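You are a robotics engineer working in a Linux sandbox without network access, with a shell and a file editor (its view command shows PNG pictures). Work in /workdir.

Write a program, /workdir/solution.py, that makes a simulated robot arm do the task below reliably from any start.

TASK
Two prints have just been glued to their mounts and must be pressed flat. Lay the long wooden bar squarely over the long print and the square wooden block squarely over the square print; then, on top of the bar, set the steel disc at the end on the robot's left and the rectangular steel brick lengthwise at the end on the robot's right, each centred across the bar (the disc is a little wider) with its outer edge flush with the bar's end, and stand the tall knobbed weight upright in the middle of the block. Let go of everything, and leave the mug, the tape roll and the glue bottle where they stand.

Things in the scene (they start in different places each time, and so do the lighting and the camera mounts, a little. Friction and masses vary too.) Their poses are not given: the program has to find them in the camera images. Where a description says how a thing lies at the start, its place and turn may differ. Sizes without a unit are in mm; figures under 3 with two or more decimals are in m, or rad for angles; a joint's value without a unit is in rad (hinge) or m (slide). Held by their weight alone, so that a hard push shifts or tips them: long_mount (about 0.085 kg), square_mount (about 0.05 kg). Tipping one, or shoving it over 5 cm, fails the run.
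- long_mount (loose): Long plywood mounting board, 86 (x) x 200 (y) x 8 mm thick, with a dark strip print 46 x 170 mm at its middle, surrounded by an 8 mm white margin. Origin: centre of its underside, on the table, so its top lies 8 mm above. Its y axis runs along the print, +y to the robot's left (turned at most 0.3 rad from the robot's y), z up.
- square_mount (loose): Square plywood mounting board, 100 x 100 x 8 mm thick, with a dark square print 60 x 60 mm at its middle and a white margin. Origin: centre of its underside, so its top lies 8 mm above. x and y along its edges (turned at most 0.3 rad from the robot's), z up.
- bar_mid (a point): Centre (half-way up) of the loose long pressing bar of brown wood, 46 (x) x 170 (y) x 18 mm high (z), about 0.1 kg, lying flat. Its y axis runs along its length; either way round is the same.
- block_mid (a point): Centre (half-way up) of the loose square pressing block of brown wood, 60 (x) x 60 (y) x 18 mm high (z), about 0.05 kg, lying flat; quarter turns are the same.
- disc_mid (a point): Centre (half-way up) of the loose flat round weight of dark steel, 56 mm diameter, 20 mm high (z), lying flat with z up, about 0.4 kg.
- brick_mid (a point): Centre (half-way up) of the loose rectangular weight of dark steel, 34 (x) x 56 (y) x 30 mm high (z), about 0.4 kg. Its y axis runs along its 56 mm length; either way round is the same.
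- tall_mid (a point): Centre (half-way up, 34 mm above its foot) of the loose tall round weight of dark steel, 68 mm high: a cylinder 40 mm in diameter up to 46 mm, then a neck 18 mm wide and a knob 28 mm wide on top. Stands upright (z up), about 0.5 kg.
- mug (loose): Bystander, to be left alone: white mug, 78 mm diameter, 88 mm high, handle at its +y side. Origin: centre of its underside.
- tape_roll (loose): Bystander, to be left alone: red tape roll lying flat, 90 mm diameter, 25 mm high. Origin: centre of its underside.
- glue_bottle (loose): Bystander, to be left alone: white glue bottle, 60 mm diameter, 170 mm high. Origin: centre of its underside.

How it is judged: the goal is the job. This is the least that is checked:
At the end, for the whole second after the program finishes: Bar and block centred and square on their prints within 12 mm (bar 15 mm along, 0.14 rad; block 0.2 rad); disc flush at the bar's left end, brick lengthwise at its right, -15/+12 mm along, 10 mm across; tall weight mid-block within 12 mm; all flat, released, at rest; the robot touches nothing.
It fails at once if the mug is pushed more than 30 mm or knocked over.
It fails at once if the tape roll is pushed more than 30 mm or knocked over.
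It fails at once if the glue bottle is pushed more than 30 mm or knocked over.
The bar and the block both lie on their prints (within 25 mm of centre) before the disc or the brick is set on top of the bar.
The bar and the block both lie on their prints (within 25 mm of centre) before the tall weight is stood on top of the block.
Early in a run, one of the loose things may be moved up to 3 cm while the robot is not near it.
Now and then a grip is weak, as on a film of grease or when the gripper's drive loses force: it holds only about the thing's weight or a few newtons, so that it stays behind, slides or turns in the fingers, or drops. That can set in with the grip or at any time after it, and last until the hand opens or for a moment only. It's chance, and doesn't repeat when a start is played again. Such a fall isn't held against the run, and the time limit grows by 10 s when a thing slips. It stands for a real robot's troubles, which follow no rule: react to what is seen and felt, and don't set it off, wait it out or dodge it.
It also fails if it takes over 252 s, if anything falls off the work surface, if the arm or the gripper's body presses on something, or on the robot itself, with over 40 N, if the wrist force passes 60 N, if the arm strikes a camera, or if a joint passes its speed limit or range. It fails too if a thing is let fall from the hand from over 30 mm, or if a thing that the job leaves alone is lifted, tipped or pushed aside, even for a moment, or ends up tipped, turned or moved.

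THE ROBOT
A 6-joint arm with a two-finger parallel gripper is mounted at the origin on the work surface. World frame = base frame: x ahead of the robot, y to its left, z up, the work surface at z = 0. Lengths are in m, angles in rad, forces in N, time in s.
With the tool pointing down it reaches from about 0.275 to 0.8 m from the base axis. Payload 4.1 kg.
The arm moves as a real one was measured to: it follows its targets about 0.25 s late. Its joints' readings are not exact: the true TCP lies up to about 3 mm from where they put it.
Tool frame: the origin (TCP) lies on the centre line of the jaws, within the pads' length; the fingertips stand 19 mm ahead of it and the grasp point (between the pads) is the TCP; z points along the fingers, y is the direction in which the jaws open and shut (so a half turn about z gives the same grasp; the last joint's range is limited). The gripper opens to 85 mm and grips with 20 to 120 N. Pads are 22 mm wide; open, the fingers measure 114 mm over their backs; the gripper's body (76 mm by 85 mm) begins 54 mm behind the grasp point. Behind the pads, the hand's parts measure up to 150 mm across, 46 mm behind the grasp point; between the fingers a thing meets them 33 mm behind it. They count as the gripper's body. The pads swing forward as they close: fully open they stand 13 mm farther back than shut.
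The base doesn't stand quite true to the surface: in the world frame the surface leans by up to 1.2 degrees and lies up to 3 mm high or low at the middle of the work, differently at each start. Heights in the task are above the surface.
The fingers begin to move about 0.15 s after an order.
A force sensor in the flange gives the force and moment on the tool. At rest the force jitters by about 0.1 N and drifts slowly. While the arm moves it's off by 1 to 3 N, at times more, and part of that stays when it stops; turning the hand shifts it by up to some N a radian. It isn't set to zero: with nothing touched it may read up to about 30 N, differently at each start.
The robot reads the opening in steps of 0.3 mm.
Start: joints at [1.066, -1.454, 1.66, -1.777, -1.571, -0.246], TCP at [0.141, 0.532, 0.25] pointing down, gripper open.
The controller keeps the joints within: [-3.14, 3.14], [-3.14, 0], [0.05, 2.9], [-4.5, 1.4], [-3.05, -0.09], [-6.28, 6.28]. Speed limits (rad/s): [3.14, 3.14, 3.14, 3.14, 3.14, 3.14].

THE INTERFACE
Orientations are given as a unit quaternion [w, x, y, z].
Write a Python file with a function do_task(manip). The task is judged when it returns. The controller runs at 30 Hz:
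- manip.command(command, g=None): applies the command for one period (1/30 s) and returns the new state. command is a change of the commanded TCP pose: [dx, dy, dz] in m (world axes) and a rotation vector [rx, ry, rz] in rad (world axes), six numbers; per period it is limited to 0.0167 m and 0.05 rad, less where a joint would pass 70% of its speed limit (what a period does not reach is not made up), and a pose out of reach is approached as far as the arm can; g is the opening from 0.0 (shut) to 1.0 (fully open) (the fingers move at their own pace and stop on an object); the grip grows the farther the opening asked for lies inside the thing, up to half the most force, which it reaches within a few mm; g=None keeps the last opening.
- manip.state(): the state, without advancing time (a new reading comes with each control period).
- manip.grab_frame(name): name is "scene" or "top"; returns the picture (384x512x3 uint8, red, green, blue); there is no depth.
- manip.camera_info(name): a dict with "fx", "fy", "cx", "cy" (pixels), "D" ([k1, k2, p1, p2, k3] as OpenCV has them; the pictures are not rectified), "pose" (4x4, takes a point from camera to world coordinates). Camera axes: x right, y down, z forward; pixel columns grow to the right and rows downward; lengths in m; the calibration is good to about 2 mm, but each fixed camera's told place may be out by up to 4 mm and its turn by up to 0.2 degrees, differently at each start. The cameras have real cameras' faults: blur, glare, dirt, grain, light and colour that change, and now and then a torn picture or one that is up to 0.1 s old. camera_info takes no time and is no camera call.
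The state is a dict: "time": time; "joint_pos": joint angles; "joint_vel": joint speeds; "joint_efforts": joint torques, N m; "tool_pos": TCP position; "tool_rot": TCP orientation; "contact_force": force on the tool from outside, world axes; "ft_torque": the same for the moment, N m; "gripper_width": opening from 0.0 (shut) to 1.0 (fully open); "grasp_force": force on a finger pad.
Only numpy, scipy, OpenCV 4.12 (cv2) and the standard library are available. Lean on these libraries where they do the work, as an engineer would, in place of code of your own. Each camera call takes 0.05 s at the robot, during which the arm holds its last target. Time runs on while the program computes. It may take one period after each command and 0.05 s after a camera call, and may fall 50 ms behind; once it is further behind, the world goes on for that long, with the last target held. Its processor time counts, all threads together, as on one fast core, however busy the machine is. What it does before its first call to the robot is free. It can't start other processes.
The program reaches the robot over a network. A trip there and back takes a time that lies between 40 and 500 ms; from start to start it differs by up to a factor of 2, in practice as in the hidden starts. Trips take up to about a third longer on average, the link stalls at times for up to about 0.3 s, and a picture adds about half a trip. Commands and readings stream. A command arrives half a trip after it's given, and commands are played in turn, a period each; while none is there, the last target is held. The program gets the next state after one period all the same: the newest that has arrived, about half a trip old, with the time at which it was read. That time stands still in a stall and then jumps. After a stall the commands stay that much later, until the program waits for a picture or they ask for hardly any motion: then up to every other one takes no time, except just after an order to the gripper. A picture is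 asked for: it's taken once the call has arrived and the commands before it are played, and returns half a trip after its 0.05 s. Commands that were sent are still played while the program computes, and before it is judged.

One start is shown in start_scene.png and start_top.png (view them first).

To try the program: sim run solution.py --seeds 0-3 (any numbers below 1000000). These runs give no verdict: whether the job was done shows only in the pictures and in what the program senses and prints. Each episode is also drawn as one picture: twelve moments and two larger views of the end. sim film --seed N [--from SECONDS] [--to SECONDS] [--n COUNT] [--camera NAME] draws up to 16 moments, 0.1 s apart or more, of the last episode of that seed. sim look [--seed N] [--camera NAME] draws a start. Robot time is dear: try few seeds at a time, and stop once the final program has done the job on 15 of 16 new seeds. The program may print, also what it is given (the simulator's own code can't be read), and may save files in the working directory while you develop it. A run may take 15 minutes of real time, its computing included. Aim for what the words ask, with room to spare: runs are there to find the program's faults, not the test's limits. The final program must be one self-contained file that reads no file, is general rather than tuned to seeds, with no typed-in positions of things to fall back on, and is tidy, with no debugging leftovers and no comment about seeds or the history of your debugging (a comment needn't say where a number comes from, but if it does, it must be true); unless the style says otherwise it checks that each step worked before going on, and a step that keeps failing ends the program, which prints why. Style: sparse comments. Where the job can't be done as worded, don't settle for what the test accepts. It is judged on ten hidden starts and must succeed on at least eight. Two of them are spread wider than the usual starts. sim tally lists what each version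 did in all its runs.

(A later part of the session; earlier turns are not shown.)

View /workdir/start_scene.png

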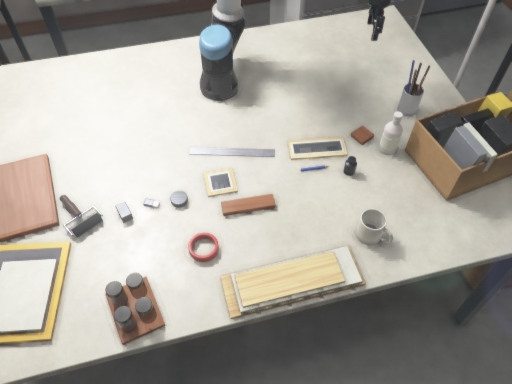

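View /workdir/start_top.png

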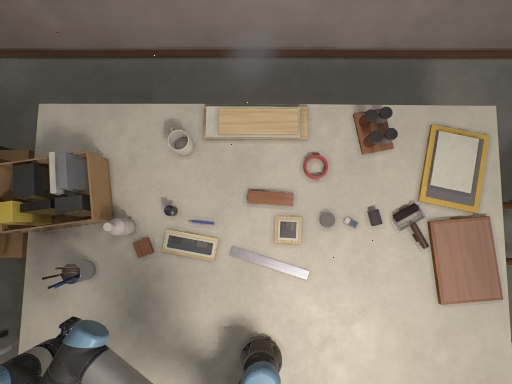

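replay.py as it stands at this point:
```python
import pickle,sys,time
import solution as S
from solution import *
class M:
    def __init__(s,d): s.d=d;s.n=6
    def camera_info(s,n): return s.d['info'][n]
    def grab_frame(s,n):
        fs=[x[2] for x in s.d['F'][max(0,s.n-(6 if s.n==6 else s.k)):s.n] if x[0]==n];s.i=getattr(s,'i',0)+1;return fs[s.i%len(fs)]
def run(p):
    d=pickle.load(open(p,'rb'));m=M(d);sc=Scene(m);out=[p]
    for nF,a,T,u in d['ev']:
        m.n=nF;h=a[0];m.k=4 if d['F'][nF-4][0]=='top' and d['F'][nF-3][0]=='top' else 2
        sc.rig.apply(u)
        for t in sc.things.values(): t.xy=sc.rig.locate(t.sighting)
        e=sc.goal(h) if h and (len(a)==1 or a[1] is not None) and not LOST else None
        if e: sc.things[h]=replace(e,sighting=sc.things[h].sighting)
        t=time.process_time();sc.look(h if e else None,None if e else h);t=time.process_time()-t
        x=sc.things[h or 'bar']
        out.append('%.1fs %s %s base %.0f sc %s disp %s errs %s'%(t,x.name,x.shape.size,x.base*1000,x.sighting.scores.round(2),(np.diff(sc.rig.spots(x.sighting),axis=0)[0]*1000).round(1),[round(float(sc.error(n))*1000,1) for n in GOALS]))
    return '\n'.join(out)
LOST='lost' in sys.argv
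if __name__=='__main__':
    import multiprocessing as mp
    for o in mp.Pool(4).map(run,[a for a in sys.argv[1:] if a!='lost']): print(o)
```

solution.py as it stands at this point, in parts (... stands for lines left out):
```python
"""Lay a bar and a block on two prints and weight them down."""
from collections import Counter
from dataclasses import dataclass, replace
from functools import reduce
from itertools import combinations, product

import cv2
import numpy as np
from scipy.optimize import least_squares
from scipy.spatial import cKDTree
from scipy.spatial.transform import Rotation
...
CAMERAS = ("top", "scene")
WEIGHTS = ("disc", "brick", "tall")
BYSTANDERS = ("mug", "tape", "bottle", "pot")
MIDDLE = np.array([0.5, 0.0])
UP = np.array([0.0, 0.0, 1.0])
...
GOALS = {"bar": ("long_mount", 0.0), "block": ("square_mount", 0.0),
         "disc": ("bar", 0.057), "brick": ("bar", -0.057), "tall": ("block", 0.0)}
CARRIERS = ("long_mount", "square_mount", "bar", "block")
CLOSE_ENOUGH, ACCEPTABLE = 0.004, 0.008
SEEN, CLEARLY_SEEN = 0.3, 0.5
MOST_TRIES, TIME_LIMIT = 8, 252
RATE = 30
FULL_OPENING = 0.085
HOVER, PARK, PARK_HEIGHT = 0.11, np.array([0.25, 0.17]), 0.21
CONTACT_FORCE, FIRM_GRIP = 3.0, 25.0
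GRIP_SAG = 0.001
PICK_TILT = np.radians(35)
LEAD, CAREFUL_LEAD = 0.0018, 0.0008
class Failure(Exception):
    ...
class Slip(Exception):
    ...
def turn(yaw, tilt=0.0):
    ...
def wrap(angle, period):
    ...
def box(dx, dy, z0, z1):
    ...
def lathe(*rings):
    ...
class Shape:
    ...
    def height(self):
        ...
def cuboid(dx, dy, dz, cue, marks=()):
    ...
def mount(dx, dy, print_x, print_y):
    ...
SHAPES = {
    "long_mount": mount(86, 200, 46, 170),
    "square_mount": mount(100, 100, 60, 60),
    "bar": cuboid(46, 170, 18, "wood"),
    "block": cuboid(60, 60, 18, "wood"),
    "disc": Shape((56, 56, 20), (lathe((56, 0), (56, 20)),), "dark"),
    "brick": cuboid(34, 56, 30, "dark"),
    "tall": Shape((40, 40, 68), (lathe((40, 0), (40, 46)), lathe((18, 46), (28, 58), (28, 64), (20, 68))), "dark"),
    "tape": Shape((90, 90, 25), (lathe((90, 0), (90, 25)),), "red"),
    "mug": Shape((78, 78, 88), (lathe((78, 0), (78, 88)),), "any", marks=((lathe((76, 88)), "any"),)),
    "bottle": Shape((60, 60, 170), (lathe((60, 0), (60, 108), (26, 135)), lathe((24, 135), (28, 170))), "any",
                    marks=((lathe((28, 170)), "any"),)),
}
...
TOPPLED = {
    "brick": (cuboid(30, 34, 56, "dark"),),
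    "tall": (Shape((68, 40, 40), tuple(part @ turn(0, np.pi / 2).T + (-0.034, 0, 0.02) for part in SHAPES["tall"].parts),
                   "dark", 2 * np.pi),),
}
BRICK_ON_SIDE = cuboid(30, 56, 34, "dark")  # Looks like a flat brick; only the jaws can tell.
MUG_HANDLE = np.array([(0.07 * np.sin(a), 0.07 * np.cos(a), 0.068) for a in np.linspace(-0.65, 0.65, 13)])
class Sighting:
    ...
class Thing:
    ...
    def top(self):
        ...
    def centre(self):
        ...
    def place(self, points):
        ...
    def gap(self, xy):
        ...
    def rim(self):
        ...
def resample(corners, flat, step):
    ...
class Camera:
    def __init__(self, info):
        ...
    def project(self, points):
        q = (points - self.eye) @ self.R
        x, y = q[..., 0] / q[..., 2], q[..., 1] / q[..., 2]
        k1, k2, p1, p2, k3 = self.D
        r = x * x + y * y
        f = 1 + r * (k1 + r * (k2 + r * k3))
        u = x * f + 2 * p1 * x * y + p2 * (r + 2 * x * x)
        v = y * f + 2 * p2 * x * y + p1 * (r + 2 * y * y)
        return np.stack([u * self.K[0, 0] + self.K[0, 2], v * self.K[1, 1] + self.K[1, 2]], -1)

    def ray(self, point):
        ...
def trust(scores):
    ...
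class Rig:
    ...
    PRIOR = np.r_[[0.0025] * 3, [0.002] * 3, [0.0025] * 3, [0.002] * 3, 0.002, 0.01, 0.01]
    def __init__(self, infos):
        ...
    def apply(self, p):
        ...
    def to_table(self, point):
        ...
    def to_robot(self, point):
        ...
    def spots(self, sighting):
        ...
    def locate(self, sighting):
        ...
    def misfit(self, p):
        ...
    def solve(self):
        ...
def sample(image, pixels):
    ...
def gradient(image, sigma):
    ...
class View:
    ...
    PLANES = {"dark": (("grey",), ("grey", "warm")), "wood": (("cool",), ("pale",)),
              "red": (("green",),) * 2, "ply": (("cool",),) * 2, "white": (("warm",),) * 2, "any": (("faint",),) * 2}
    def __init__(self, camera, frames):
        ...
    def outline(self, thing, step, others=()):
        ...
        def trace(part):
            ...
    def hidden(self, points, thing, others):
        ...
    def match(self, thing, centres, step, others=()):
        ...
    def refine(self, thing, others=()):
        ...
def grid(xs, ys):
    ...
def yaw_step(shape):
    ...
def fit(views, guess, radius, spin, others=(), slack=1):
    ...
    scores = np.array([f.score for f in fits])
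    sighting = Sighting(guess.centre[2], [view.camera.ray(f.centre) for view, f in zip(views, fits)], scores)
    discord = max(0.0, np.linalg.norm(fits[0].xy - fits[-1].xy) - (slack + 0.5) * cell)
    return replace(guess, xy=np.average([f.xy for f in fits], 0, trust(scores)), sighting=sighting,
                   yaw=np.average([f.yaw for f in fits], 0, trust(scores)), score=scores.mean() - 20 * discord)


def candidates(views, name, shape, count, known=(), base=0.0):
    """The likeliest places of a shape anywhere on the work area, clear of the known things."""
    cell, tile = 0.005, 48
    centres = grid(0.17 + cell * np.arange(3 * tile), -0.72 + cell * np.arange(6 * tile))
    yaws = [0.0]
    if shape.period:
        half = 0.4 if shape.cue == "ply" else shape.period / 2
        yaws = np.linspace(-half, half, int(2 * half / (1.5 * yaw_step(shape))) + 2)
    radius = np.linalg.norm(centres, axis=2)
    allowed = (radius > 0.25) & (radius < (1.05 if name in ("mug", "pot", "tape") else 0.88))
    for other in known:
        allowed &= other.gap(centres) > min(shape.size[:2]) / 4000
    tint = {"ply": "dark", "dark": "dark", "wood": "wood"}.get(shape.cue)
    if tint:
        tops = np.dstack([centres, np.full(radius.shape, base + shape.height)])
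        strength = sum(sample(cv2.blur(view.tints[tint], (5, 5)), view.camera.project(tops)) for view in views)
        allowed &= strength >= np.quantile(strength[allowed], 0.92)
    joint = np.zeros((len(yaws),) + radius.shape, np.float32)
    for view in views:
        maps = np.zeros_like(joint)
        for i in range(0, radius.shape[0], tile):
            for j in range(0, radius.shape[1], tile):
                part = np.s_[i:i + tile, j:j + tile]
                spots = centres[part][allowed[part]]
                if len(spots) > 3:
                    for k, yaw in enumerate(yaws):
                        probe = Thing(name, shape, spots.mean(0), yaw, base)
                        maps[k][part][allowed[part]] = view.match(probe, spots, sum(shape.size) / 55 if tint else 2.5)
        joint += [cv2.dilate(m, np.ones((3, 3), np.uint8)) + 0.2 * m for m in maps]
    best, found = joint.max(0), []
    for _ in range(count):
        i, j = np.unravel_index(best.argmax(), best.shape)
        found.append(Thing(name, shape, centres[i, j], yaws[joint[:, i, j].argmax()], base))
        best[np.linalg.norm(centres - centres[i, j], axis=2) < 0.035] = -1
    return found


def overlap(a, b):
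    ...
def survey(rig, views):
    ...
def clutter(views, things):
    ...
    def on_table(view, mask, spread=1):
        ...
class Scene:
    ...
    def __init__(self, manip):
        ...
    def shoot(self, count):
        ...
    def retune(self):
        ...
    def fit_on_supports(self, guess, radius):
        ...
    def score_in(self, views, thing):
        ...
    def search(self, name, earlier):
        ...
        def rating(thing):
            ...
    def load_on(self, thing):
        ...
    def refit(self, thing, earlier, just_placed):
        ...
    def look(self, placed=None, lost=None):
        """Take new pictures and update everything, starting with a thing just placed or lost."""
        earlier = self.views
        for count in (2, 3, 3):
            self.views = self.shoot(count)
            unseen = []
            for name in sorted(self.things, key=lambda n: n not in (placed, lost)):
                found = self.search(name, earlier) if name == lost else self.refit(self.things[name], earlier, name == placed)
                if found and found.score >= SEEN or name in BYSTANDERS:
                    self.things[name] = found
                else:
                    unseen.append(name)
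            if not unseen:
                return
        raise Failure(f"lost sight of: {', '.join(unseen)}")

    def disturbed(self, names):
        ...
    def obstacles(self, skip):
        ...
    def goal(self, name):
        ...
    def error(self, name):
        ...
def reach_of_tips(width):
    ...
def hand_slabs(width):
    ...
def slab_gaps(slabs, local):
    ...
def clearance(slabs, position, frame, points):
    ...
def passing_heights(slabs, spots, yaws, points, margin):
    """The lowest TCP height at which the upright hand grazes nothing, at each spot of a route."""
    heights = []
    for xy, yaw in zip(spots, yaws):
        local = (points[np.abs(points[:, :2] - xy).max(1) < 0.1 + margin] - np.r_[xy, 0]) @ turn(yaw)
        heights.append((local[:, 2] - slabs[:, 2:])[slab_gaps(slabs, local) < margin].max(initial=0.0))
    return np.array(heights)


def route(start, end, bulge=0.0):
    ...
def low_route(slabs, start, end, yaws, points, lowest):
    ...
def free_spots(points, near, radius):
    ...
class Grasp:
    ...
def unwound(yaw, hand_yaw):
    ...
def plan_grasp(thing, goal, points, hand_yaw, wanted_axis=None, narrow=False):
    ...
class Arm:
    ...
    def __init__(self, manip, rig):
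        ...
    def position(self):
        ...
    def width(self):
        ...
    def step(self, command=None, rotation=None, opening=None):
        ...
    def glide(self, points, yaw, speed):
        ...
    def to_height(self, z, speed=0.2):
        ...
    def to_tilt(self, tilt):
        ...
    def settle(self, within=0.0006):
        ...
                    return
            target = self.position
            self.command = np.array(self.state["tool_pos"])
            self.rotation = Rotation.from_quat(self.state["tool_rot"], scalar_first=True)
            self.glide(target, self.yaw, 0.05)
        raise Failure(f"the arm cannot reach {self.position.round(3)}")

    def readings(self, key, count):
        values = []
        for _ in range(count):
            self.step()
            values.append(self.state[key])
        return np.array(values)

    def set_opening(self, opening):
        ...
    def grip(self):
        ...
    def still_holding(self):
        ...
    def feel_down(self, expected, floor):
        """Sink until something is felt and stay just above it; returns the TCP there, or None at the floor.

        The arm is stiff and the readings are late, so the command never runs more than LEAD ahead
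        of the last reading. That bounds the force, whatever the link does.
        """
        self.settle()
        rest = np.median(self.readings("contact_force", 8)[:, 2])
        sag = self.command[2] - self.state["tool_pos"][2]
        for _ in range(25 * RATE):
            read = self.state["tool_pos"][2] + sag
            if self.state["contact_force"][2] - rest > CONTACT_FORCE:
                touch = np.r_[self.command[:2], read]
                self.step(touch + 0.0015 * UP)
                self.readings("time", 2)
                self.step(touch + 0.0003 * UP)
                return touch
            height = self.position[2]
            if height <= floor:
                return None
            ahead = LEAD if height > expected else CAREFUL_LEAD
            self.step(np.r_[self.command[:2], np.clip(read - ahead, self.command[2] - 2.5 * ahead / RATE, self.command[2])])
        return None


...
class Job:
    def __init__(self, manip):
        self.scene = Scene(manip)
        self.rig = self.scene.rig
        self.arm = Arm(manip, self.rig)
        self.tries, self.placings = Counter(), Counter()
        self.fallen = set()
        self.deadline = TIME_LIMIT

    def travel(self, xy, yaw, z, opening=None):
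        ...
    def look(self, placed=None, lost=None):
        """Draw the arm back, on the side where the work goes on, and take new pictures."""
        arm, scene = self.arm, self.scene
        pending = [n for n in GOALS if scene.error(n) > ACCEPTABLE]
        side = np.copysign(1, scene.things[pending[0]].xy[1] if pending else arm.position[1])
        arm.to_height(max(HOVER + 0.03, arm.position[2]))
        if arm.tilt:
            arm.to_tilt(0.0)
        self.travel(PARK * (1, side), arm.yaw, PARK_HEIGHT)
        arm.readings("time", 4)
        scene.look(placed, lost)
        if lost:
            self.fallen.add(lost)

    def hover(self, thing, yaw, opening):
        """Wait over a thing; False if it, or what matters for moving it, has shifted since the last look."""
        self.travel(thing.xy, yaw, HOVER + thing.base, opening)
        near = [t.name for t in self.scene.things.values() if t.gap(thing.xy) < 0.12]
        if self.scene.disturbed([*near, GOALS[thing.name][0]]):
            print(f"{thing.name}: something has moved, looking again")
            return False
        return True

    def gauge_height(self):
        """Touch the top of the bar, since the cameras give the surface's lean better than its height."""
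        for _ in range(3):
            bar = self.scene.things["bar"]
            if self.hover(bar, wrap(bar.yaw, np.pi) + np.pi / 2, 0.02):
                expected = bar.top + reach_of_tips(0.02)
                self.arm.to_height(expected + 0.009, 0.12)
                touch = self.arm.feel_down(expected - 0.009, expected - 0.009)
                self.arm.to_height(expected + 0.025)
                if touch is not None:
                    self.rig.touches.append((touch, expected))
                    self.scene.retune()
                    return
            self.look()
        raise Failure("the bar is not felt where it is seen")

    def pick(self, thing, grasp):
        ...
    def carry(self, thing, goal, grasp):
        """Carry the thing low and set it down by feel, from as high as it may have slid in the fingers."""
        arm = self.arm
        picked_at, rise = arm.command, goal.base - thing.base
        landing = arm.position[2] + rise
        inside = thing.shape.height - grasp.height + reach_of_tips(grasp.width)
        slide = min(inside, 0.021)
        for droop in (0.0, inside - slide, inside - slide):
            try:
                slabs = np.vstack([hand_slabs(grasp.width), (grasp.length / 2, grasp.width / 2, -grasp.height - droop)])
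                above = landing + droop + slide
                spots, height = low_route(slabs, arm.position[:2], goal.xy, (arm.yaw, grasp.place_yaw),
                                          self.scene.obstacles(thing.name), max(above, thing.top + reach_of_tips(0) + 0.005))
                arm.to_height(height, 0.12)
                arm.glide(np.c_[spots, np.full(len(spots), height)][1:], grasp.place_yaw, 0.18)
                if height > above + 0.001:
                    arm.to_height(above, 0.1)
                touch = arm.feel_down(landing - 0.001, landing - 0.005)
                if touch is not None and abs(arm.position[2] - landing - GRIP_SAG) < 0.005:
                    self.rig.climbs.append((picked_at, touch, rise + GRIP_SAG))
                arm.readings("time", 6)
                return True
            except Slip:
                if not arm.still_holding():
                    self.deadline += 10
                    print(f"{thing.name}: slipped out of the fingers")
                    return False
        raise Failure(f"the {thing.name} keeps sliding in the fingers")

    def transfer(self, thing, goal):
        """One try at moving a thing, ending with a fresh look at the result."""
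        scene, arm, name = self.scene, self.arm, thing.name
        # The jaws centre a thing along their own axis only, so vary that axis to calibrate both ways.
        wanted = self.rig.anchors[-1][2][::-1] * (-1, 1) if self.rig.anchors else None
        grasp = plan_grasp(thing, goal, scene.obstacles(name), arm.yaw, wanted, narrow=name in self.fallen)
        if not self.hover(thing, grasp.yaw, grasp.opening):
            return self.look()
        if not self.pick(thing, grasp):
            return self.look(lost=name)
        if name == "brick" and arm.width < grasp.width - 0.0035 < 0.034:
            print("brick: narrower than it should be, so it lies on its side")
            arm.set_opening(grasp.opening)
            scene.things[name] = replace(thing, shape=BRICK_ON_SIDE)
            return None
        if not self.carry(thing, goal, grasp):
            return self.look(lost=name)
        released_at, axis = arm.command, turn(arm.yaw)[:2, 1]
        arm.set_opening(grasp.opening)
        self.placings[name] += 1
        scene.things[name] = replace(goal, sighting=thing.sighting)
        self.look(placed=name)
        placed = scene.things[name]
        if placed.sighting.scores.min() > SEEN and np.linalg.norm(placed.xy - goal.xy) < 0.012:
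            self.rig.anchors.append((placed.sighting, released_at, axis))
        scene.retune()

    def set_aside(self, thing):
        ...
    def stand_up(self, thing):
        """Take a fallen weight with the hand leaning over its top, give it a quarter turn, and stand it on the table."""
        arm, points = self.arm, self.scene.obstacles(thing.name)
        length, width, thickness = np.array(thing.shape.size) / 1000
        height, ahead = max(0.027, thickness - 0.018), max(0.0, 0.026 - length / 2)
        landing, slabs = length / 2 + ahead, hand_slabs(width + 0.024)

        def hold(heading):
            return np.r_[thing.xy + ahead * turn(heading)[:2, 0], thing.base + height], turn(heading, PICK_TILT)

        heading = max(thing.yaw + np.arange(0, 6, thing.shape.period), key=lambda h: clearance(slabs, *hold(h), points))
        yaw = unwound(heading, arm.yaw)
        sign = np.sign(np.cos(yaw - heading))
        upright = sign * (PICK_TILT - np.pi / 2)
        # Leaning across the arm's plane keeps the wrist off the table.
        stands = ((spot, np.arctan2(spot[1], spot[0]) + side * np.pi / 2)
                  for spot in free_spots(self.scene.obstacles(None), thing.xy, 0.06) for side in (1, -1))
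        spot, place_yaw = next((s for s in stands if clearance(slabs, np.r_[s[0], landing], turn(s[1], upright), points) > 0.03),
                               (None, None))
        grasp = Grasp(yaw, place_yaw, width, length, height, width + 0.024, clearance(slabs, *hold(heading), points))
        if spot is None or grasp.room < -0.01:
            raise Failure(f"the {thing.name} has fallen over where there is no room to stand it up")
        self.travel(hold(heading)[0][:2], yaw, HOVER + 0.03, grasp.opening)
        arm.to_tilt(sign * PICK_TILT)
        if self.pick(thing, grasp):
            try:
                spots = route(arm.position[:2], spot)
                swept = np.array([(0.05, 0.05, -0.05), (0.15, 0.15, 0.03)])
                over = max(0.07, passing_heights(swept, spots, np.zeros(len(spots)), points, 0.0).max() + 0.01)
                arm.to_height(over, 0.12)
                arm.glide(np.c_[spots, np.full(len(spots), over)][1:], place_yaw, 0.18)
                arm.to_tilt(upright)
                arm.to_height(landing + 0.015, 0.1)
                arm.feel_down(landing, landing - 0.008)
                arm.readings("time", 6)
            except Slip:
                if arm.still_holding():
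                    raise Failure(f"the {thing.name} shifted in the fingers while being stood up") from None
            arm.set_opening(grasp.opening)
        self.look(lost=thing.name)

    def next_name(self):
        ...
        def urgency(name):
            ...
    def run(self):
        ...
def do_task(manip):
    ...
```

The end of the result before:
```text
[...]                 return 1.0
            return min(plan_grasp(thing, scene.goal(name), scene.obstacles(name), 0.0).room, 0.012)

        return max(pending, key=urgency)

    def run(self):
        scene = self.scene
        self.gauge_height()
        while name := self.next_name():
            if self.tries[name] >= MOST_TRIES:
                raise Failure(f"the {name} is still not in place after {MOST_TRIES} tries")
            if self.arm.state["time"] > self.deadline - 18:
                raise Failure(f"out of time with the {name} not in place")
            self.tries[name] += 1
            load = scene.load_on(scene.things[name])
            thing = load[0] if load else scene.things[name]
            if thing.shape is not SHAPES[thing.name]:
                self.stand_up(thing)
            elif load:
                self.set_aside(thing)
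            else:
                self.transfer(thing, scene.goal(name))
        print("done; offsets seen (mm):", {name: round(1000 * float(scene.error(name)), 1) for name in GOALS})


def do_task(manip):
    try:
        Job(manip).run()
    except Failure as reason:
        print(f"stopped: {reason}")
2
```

```bash
cd /workdir; export OMP_NUM_THREADS=1; python3 - <<'E'
s=open('solution.py').read()
def rep(a,b):
    global s
    assert s.count(a)==1,(s.count(a),a)
    s=s.replace(a,b)
def between(a,b,new):
    global s
    i=s.index(a);j=s.index(b,i);s=s[:i]+new+s[j:]
rep('"""Lay a bar and a block on two prints and weight them down."""','''"""Lay a bar and a block on two prints and weight them down.

Things are found by fitting their outlines in both cameras, set down by feel, and checked in
fresh pictures after every move. Shapes are given in mm; everything else is in m, rad, N and s.
"""''')
between("        q = (points - self.eye) @ self.R\n        x, y","    def ray",'''        rays = self.ray(points).reshape(-1, 1, 3)
        return cv2.projectPoints(rays, np.zeros(3), np.zeros(3), self.K, self.D)[0].reshape(points.shape[:-1] + (2,))

''')
rep("count, known=(), base=0.0):","count, known):")
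rep("base + shape.height)])","shape.height)])")
rep("spots.mean(0), yaw, base)","spots.mean(0), yaw)")
rep("argmax()], base))","argmax()]))")
rep('''    heights = []
''','''    heights, span = [], np.linalg.norm(slabs[:, :2], axis=1).max() + margin
''')
rep("< 0.1 + margin]","< span]")
rep('''    def readings(self''','''    def wait(self, ticks):
        for _ in range(ticks):
            self.step()

    def readings(self''')
between("        for _ in range(25 * RATE):","            height = self.position[2]",'''        doubted = np.inf
        for _ in range(25 * RATE):
            read = self.state["tool_pos"][2] + sag
            if self.state["contact_force"][2] - rest > CONTACT_FORCE:
                touch = np.r_[self.command[:2], read]
                self.step(touch + 0.0015 * UP)
                self.wait(2)
                self.step(touch + 0.0003 * UP)
                # Real contact goes on rising until the retreat takes hold, or comes again at the same height.
                peak = self.readings("contact_force", 10)[:, 2].max() - rest
                if peak > 2 * CONTACT_FORCE or abs(read - doubted) < 0.0007:
                    return touch
                self.wait(20)
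                rest, doubted = np.median(self.readings("contact_force", 8)[:, 2]), read
                continue
''')
rep('''            self.step(np.r_[self.command[:2], np.clip(read - ahead, self.command[2] - 2.5 * ahead / RATE, self.command[2])])''',
'''            self.step(self.command - UP * np.clip(self.command[2] - read + ahead, 0, 2.5 * ahead / RATE))''')
rep('''rise + GRIP_SAG))
                arm.readings("time", 6)
''','''rise + GRIP_SAG))
''')
rep('''landing - 0.008)
                arm.readings("time", 6)
''','''landing - 0.008)
''')
rep('arm.readings("time", 4)','arm.wait(4)')
between('''        if self.scene.disturbed(''','''    def gauge_height''','''        # An alarm has just been answered by a full look, which outranks a second one from here.
        self.alarmed = not self.alarmed and self.scene.disturbed([*near, GOALS[thing.name][0]])
        if self.alarmed:
            print(f"{thing.name}: something seems to have moved, looking again")
        return not self.alarmed

''')
rep("        self.fallen = set()\n","        self.fallen = set()\n        self.alarmed = False\n")
rep('''        spot, place_yaw = next((s for s in stands if clearance(slabs, np.r_[s[0], landing], turn(s[1], upright), points) > 0.03),
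                               (None, None))''','''        roomy = (s for s in stands if clearance(slabs, np.r_[s[0], landing], turn(s[1], upright), points) > 0.03)
        spot, place_yaw = next(roomy, (None, None))''')
rep('''                found = self.search(name, earlier) if name == lost else self.refit(self.things[name], earlier, name == placed)
                if found and found.score >= SEEN or name in BYSTANDERS:
''','''                if name == lost:
                    found = self.search(name, earlier)
                else:
                    found = self.refit(self.things[name], earlier, name == placed)
                if found and (found.score >= SEEN or name in BYSTANDERS):
''')
rep('''                spots, height = low_route(slabs, arm.position[:2], goal.xy, (arm.yaw, grasp.place_yaw),
                                          self.scene.obstacles(thing.name), max(above, thing.top + reach_of_tips(0) + 0.005))''','''                clear_if_dropped = thing.top + reach_of_tips(0) + 0.005
                spots, height = low_route(slabs, arm.position[:2], goal.xy, (arm.yaw, grasp.place_yaw),
                                          self.scene.obstacles(thing.name), max(above, clear_if_dropped))''')
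rep('''        if name == "brick" and arm.width < grasp.width - 0.0035 < 0.034:''','''        if name == "brick" and grasp.width < grasp.length and arm.width < grasp.width - 0.0035:''')
open('solution.py','w').write(s)
E
python3 tv.py | sort -n | awk '{printf "%s %s |",$1,$2; for(i=3;i<=9;i++)printf " %s",$i; printf " |"; for(i=NF-4;i<=NF;i++)printf " %s",$i; print ""}' | awk 'NR%1==0' | head -48 | cut -c1-100; python3 replay.py runs/21304.pkl runs/26072.pkl runs/61841.pkl runs/86842.pkl
```

View /workdir/pics/t1.png

```text
0 7.9s | 0.65 0.69 0.81 0.80 0.81 0.54 0.86 | 9/19 47/19 57/38 12/49 86/37
1 7.8s | 0.69 0.70 0.77 0.76 0.87 0.78 0.72 | 99/19 99/19 35/38 28/37 24/37
2 8.4s | 0.66 0.71 0.76 0.73 0.66 0.74 0.84 | 74/19 16/31 46/38 20/37 43/37
3 8.8s | 0.58 0.71 0.63 0.58 0.65 0.73 0.85 | 99/19 32/19 44/38 15/37 94/37
4 7.8s | 0.66 0.72 0.77 0.75 0.77 0.76 0.57 | 27/19 33/38 99/38 44/37 36/37
5 7.6s | 0.63 0.64 0.76 0.76 0.68 0.75 0.86 | 76/19 35/19 42/38 34/37 23/37
6 7.0s | 0.64 0.64 0.77 0.77 0.82 0.80 0.84 | 95/19 18/28 39/38 18/38 53/37
7 7.5s | 0.68 0.74 0.73 0.76 0.88 0.76 0.79 | 93/19 51/19 26/38 6/37 67/37
100 7.8s | 0.68 0.72 0.73 0.60 0.86 0.57 0.79 | 41/19 39/19 35/38 62/37 67/37
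101 7.2s | 0.64 0.70 0.80 0.76 0.78 0.62 0.86 | 57/19 36/30 63/38 26/37 40/37
102 6.6s | 0.71 0.72 0.83 0.83 0.89 0.66 0.82 | 62/19 42/19 47/38 65/37 61/37
103 8.1s | 0.69 0.73 0.77 0.77 0.73 0.73 0.79 | 70/19 42/42 75/38 40/37 43/37
104 7.7s | 0.67 0.74 0.81 0.80 0.81 0.76 0.81 | 19/19 59/19 39/38 74/37 45/37
105 8.8s | 0.69 0.71 0.78 0.77 0.89 0.70 0.80 | 77/19 22/19 60/38 38/37 40/37
106 8.3s | 0.68 0.71 0.81 0.79 0.57 0.63 0.87 | 85/19 76/19 36/38 11/49 47/37
107 7.7s | 0.66 0.67 0.79 0.77 0.85 0.79 0.85 | 72/19 41/19 25/38 23/57 92/37
108 7.6s | 0.66 0.75 0.75 0.73 0.85 0.77 0.77 | -8/27 47/19 99/38 28/38 67/37
109 9.1s | 0.66 0.75 0.79 0.77 0.77 0.75 0.75 | 72/19 69/19 72/38 19/37 54/37
110 8.7s | 0.65 0.75 0.79 0.78 0.87 0.71 0.76 | 45/19 44/19 41/49 48/37 45/37
111 7.9s | 0.70 0.74 0.80 0.61 0.87 0.71 0.71 | 73/19 6/19 99/38 36/37 99/37
112 9.0s | 0.63 0.73 0.82 0.81 0.88 0.72 0.81 | 36/19 31/19 39/38 14/37 55/37
113 8.6s | 0.64 0.60 0.79 0.76 0.85 0.60 0.74 | 99/19 84/19 79/38 36/37 46/37
114 8.5s | 0.65 0.70 0.78 0.77 0.82 0.66 0.88 | 70/19 38/19 63/38 32/37 99/37
115 8.1s | 0.56 0.61 0.65 0.69 0.85 0.76 0.78 | 99/19 51/19 33/42 74/37 99/37
116 8.4s | 0.59 0.70 0.78 0.77 0.79 0.67 0.79 | 81/19 5/28 41/38 49/37 99/37
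117 8.5s | 0.70 0.75 0.80 0.79 0.85 0.79 0.79 | 21/19 31/19 45/38 31/37 40/37
118 6.1s | 0.66 0.50 0.80 0.78 0.86 0.61 0.69 | 48/19 30/19 45/38 31/57 17/37
119 8.1s | 0.69 0.66 0.76 0.75 0.87 0.59 0.75 | 32/19 79/19 26/38 23/37 92/37
120 8.3s | 0.64 0.62 0.72 0.67 0.61 0.65 0.83 | 99/19 41/19 40/38 41/37 99/37
121 8.3s | 0.69 0.73 0.81 0.77 0.87 0.76 0.72 | 94/19 50/19 88/38 21/37 37/37
122 9.9s | 0.65 0.76 0.72 0.71 0.72 0.74 0.87 | 69/19 39/19 42/38 17/37 69/37
123 8.2s | 0.56 0.67 0.64 0.50 0.78 0.76 0.78 | 99/19 48/19 30/38 31/37 63/37
124 7.6s | 0.67 0.74 0.78 0.73 0.80 0.75 0.85 | 24/19 42/19 28/38 24/37 99/37
125 8.0s | 0.67 0.73 0.74 0.65 0.71 0.75 0.84 | 35/19 93/19 48/38 31/38 99/37
126 8.3s | 0.65 0.72 0.79 0.80 0.84 0.73 0.85 | 37/19 52/19 41/38 54/37 45/37
127 8.0s | 0.66 0.70 0.70 0.72 0.83 0.75 0.84 | 92/19 41/19 40/42 25/37 39/37
128 7.5s | 0.60 0.69 0.79 0.79 0.58 0.75 0.72 | 26/19 42/19 47/38 55/37 99/37
129 7.7s | 0.65 0.73 0.79 0.80 0.53 0.61 0.83 | 45/19 31/19 17/38 74/37 99/37
130 8.1s | 0.66 0.66 0.74 0.76 0.72 0.62 0.86 | 74/19 41/38 55/38 -2/37 70/37
131 7.3s | 0.67 0.72 0.82 0.79 0.69 0.70 0.86 | 20/19 36/19 60/38 27/37 99/37
132 8.4s | 0.66 0.72 0.76 0.72 0.88 0.57 0.87 | 55/19 81/19 41/38 15/38 69/37
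133 8.1s | 0.68 0.74 0.80 0.79 0.71 0.65 0.87 | 71/19 33/19 31/38 74/37 40/37
134 7.7s | 0.66 0.71 0.79 0.76 0.79 0.67 0.86 | 97/19 83/19 23/38 30/37 67/37
135 8.3s | 0.64 0.73 0.77 0.64 0.87 0.77 0.66 | 76/19 19/38 40/38 18/38 23/37
136 7.6s | 0.63 0.70 0.81 0.72 0.80 0.77 0.76 | 81/19 33/19 61/38 18/37 43/37
137 7.6s | 0.62 0.71 0.78 0.77 0.86 0.79 0.84 | 28/19 43/19 40/38 36/37 66/37
138 8.5s | 0.61 0.74 0.75 0.82 0.70 0.60 0.89 | 69/19 50/19 41/38 7/42 41/37
139 8.1s | 0.63 0.71 0.79 0.81 0.87 0.79 0.83 | 93/19 21/28 50/38 74/37 99/37
runs/21304.pkl
1.5s bar (46, 170, 18) base 0 sc [0.79 0.7 ] disp [-0.2 -0.2] errs [210.7, 278.3, 367.4, 466.6, 889.8]
1.3s bar (46, 170, 18) base 8 sc [0.7  0.69] disp [-0.8  0. ] errs [1.9, 278.3, 476.0, 278.5, 889.9]
1.4s block (60, 60, 18) base 8 sc [0.68 0.54] disp [-1.  -0.4] errs [1.9, 1.1, 475.8, 278.4, 613.4]
1.5s disc (56, 56, 20) base 26 sc [0.71 0.62] disp [-1.6 -0.7] errs [1.9, 1.1, 0.9, 278.2, 613.7]
1.6s brick (34, 56, 30) base 26 sc [0.61 0.6 ] disp [ 5.6 -1.1] errs [1.9, 1.1, 0.9, 2.9, 613.7]
5.0s tall (40, 40, 68) base 0 sc [0.85 0.82] disp [-0.2 -0.6] errs [1.9, 1.1, 1.0, 2.9, 619.5]
5.4s tall (40, 40, 68) base 0 sc [0.84 0.83] disp [-0.2 -0.6] errs [1.9, 1.1, 1.0, 2.9, 618.2]
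1.9s tall (40, 40, 68) base 26 sc [0.44 0.57] disp [0.4 1.5] errs [1.9, 1.1, 1.0, 2.9, 1.2]
runs/26072.pkl
3.3s bar (46, 170, 18) base 0 sc [0.78 0.68] disp [ 0.1 -1.1] errs [218.9, 610.4, 434.7, 639.9, 720.0]
3.2s bar (46, 170, 18) base 0 sc [0.79 0.68] disp [ 0.3 -1.1] errs [216.5, 610.4, 433.5, 639.2, 720.1]
1.1s bar (46, 170, 18) base 8 sc [0.63 0.68] disp [-1.8  1.1] errs [2.2, 610.4, 350.6, 675.0, 720.1]
1.2s block (60, 60, 18) base 8 sc [0.61 0.65] disp [-3.7  3. ] errs [2.2, 2.7, 350.4, 674.7, 152.9]
1.4s disc (56, 56, 20) base 26 sc [0.7  0.72] disp [-0.6 -0.7] errs [2.2, 2.7, 1.3, 674.6, 152.9]
1.6s tall (40, 40, 68) base 26 sc [0.57 0.73] disp [ 0.  -1.8] errs [2.2, 2.7, 1.3, 674.6, 2.0]
1.5s brick (34, 56, 30) base 26 sc [0.68 0.68] disp [3.4 1.2] errs [2.2, 2.7, 1.3, 2.8, 2.0]
runs/61841.pkl
1.5s bar (46, 170, 18) base 8 sc [0.57 0.67] disp [-1.3  0.1] errs [2.0, 506.0, 520.2, 188.0, 644.1]
1.4s block (60, 60, 18) base 8 sc [0.54 0.59] disp [-3.4  0.9] errs [2.0, 1.5, 520.2, 187.8, 250.8]
1.6s disc (56, 56, 20) base 26 sc [0.7  0.64] disp [0.5 0.1] errs [2.0, 1.5, 1.2, 187.8, 250.8]
1.3s brick (34, 56, 30) base 26 sc [0.69 0.6 ] disp [-1.5  1.8] errs [2.0, 1.5, 1.2, 2.1, 250.8]
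1.6s tall (40, 40, 68) base 26 sc [0.58 0.67] disp [ 0.  -0.5] errs [2.0, 1.5, 1.2, 2.1, 1.2]
runs/86842.pkl
1.2s bar (46, 170, 18) base 8 sc [0.67 0.72] disp [-2.2  0.7] errs [0.8, 336.2, 236.3, 339.1, 252.8]
1.3s block (60, 60, 18) base 8 sc [0.73 0.77] disp [-1.1  0.1] errs [0.8, 2.6, 236.1, 338.9, 357.4]
1.4s disc (56, 56, 20) base 26 sc [0.76 0.52] disp [ 3.8 -2.7] errs [0.8, 2.6, 1.5, 339.0, 357.5]
1.7s brick (34, 56, 30) base 26 sc [0.69 0.66] disp [1.3 0.4] errs [0.8, 2.6, 1.5, 2.9, 357.6]
1.6s disc (56, 56, 20) base 26 sc [0.75 0.51] disp [-0.8  1.8] errs [0.8, 2.6, 5.6, 2.9, 357.5]
1.7s disc (56, 56, 20) base 26 sc [0.76 0.54] disp [-0.7  0.4] errs [0.8, 2.6, 2.3, 2.9, 357.5]
2.0s tall (40, 40, 68) base 26 sc [0.76 0.6 ] disp [-1.8 -0.9] errs [0.8, 2.6, 2.3, 2.9, 3.0]
```

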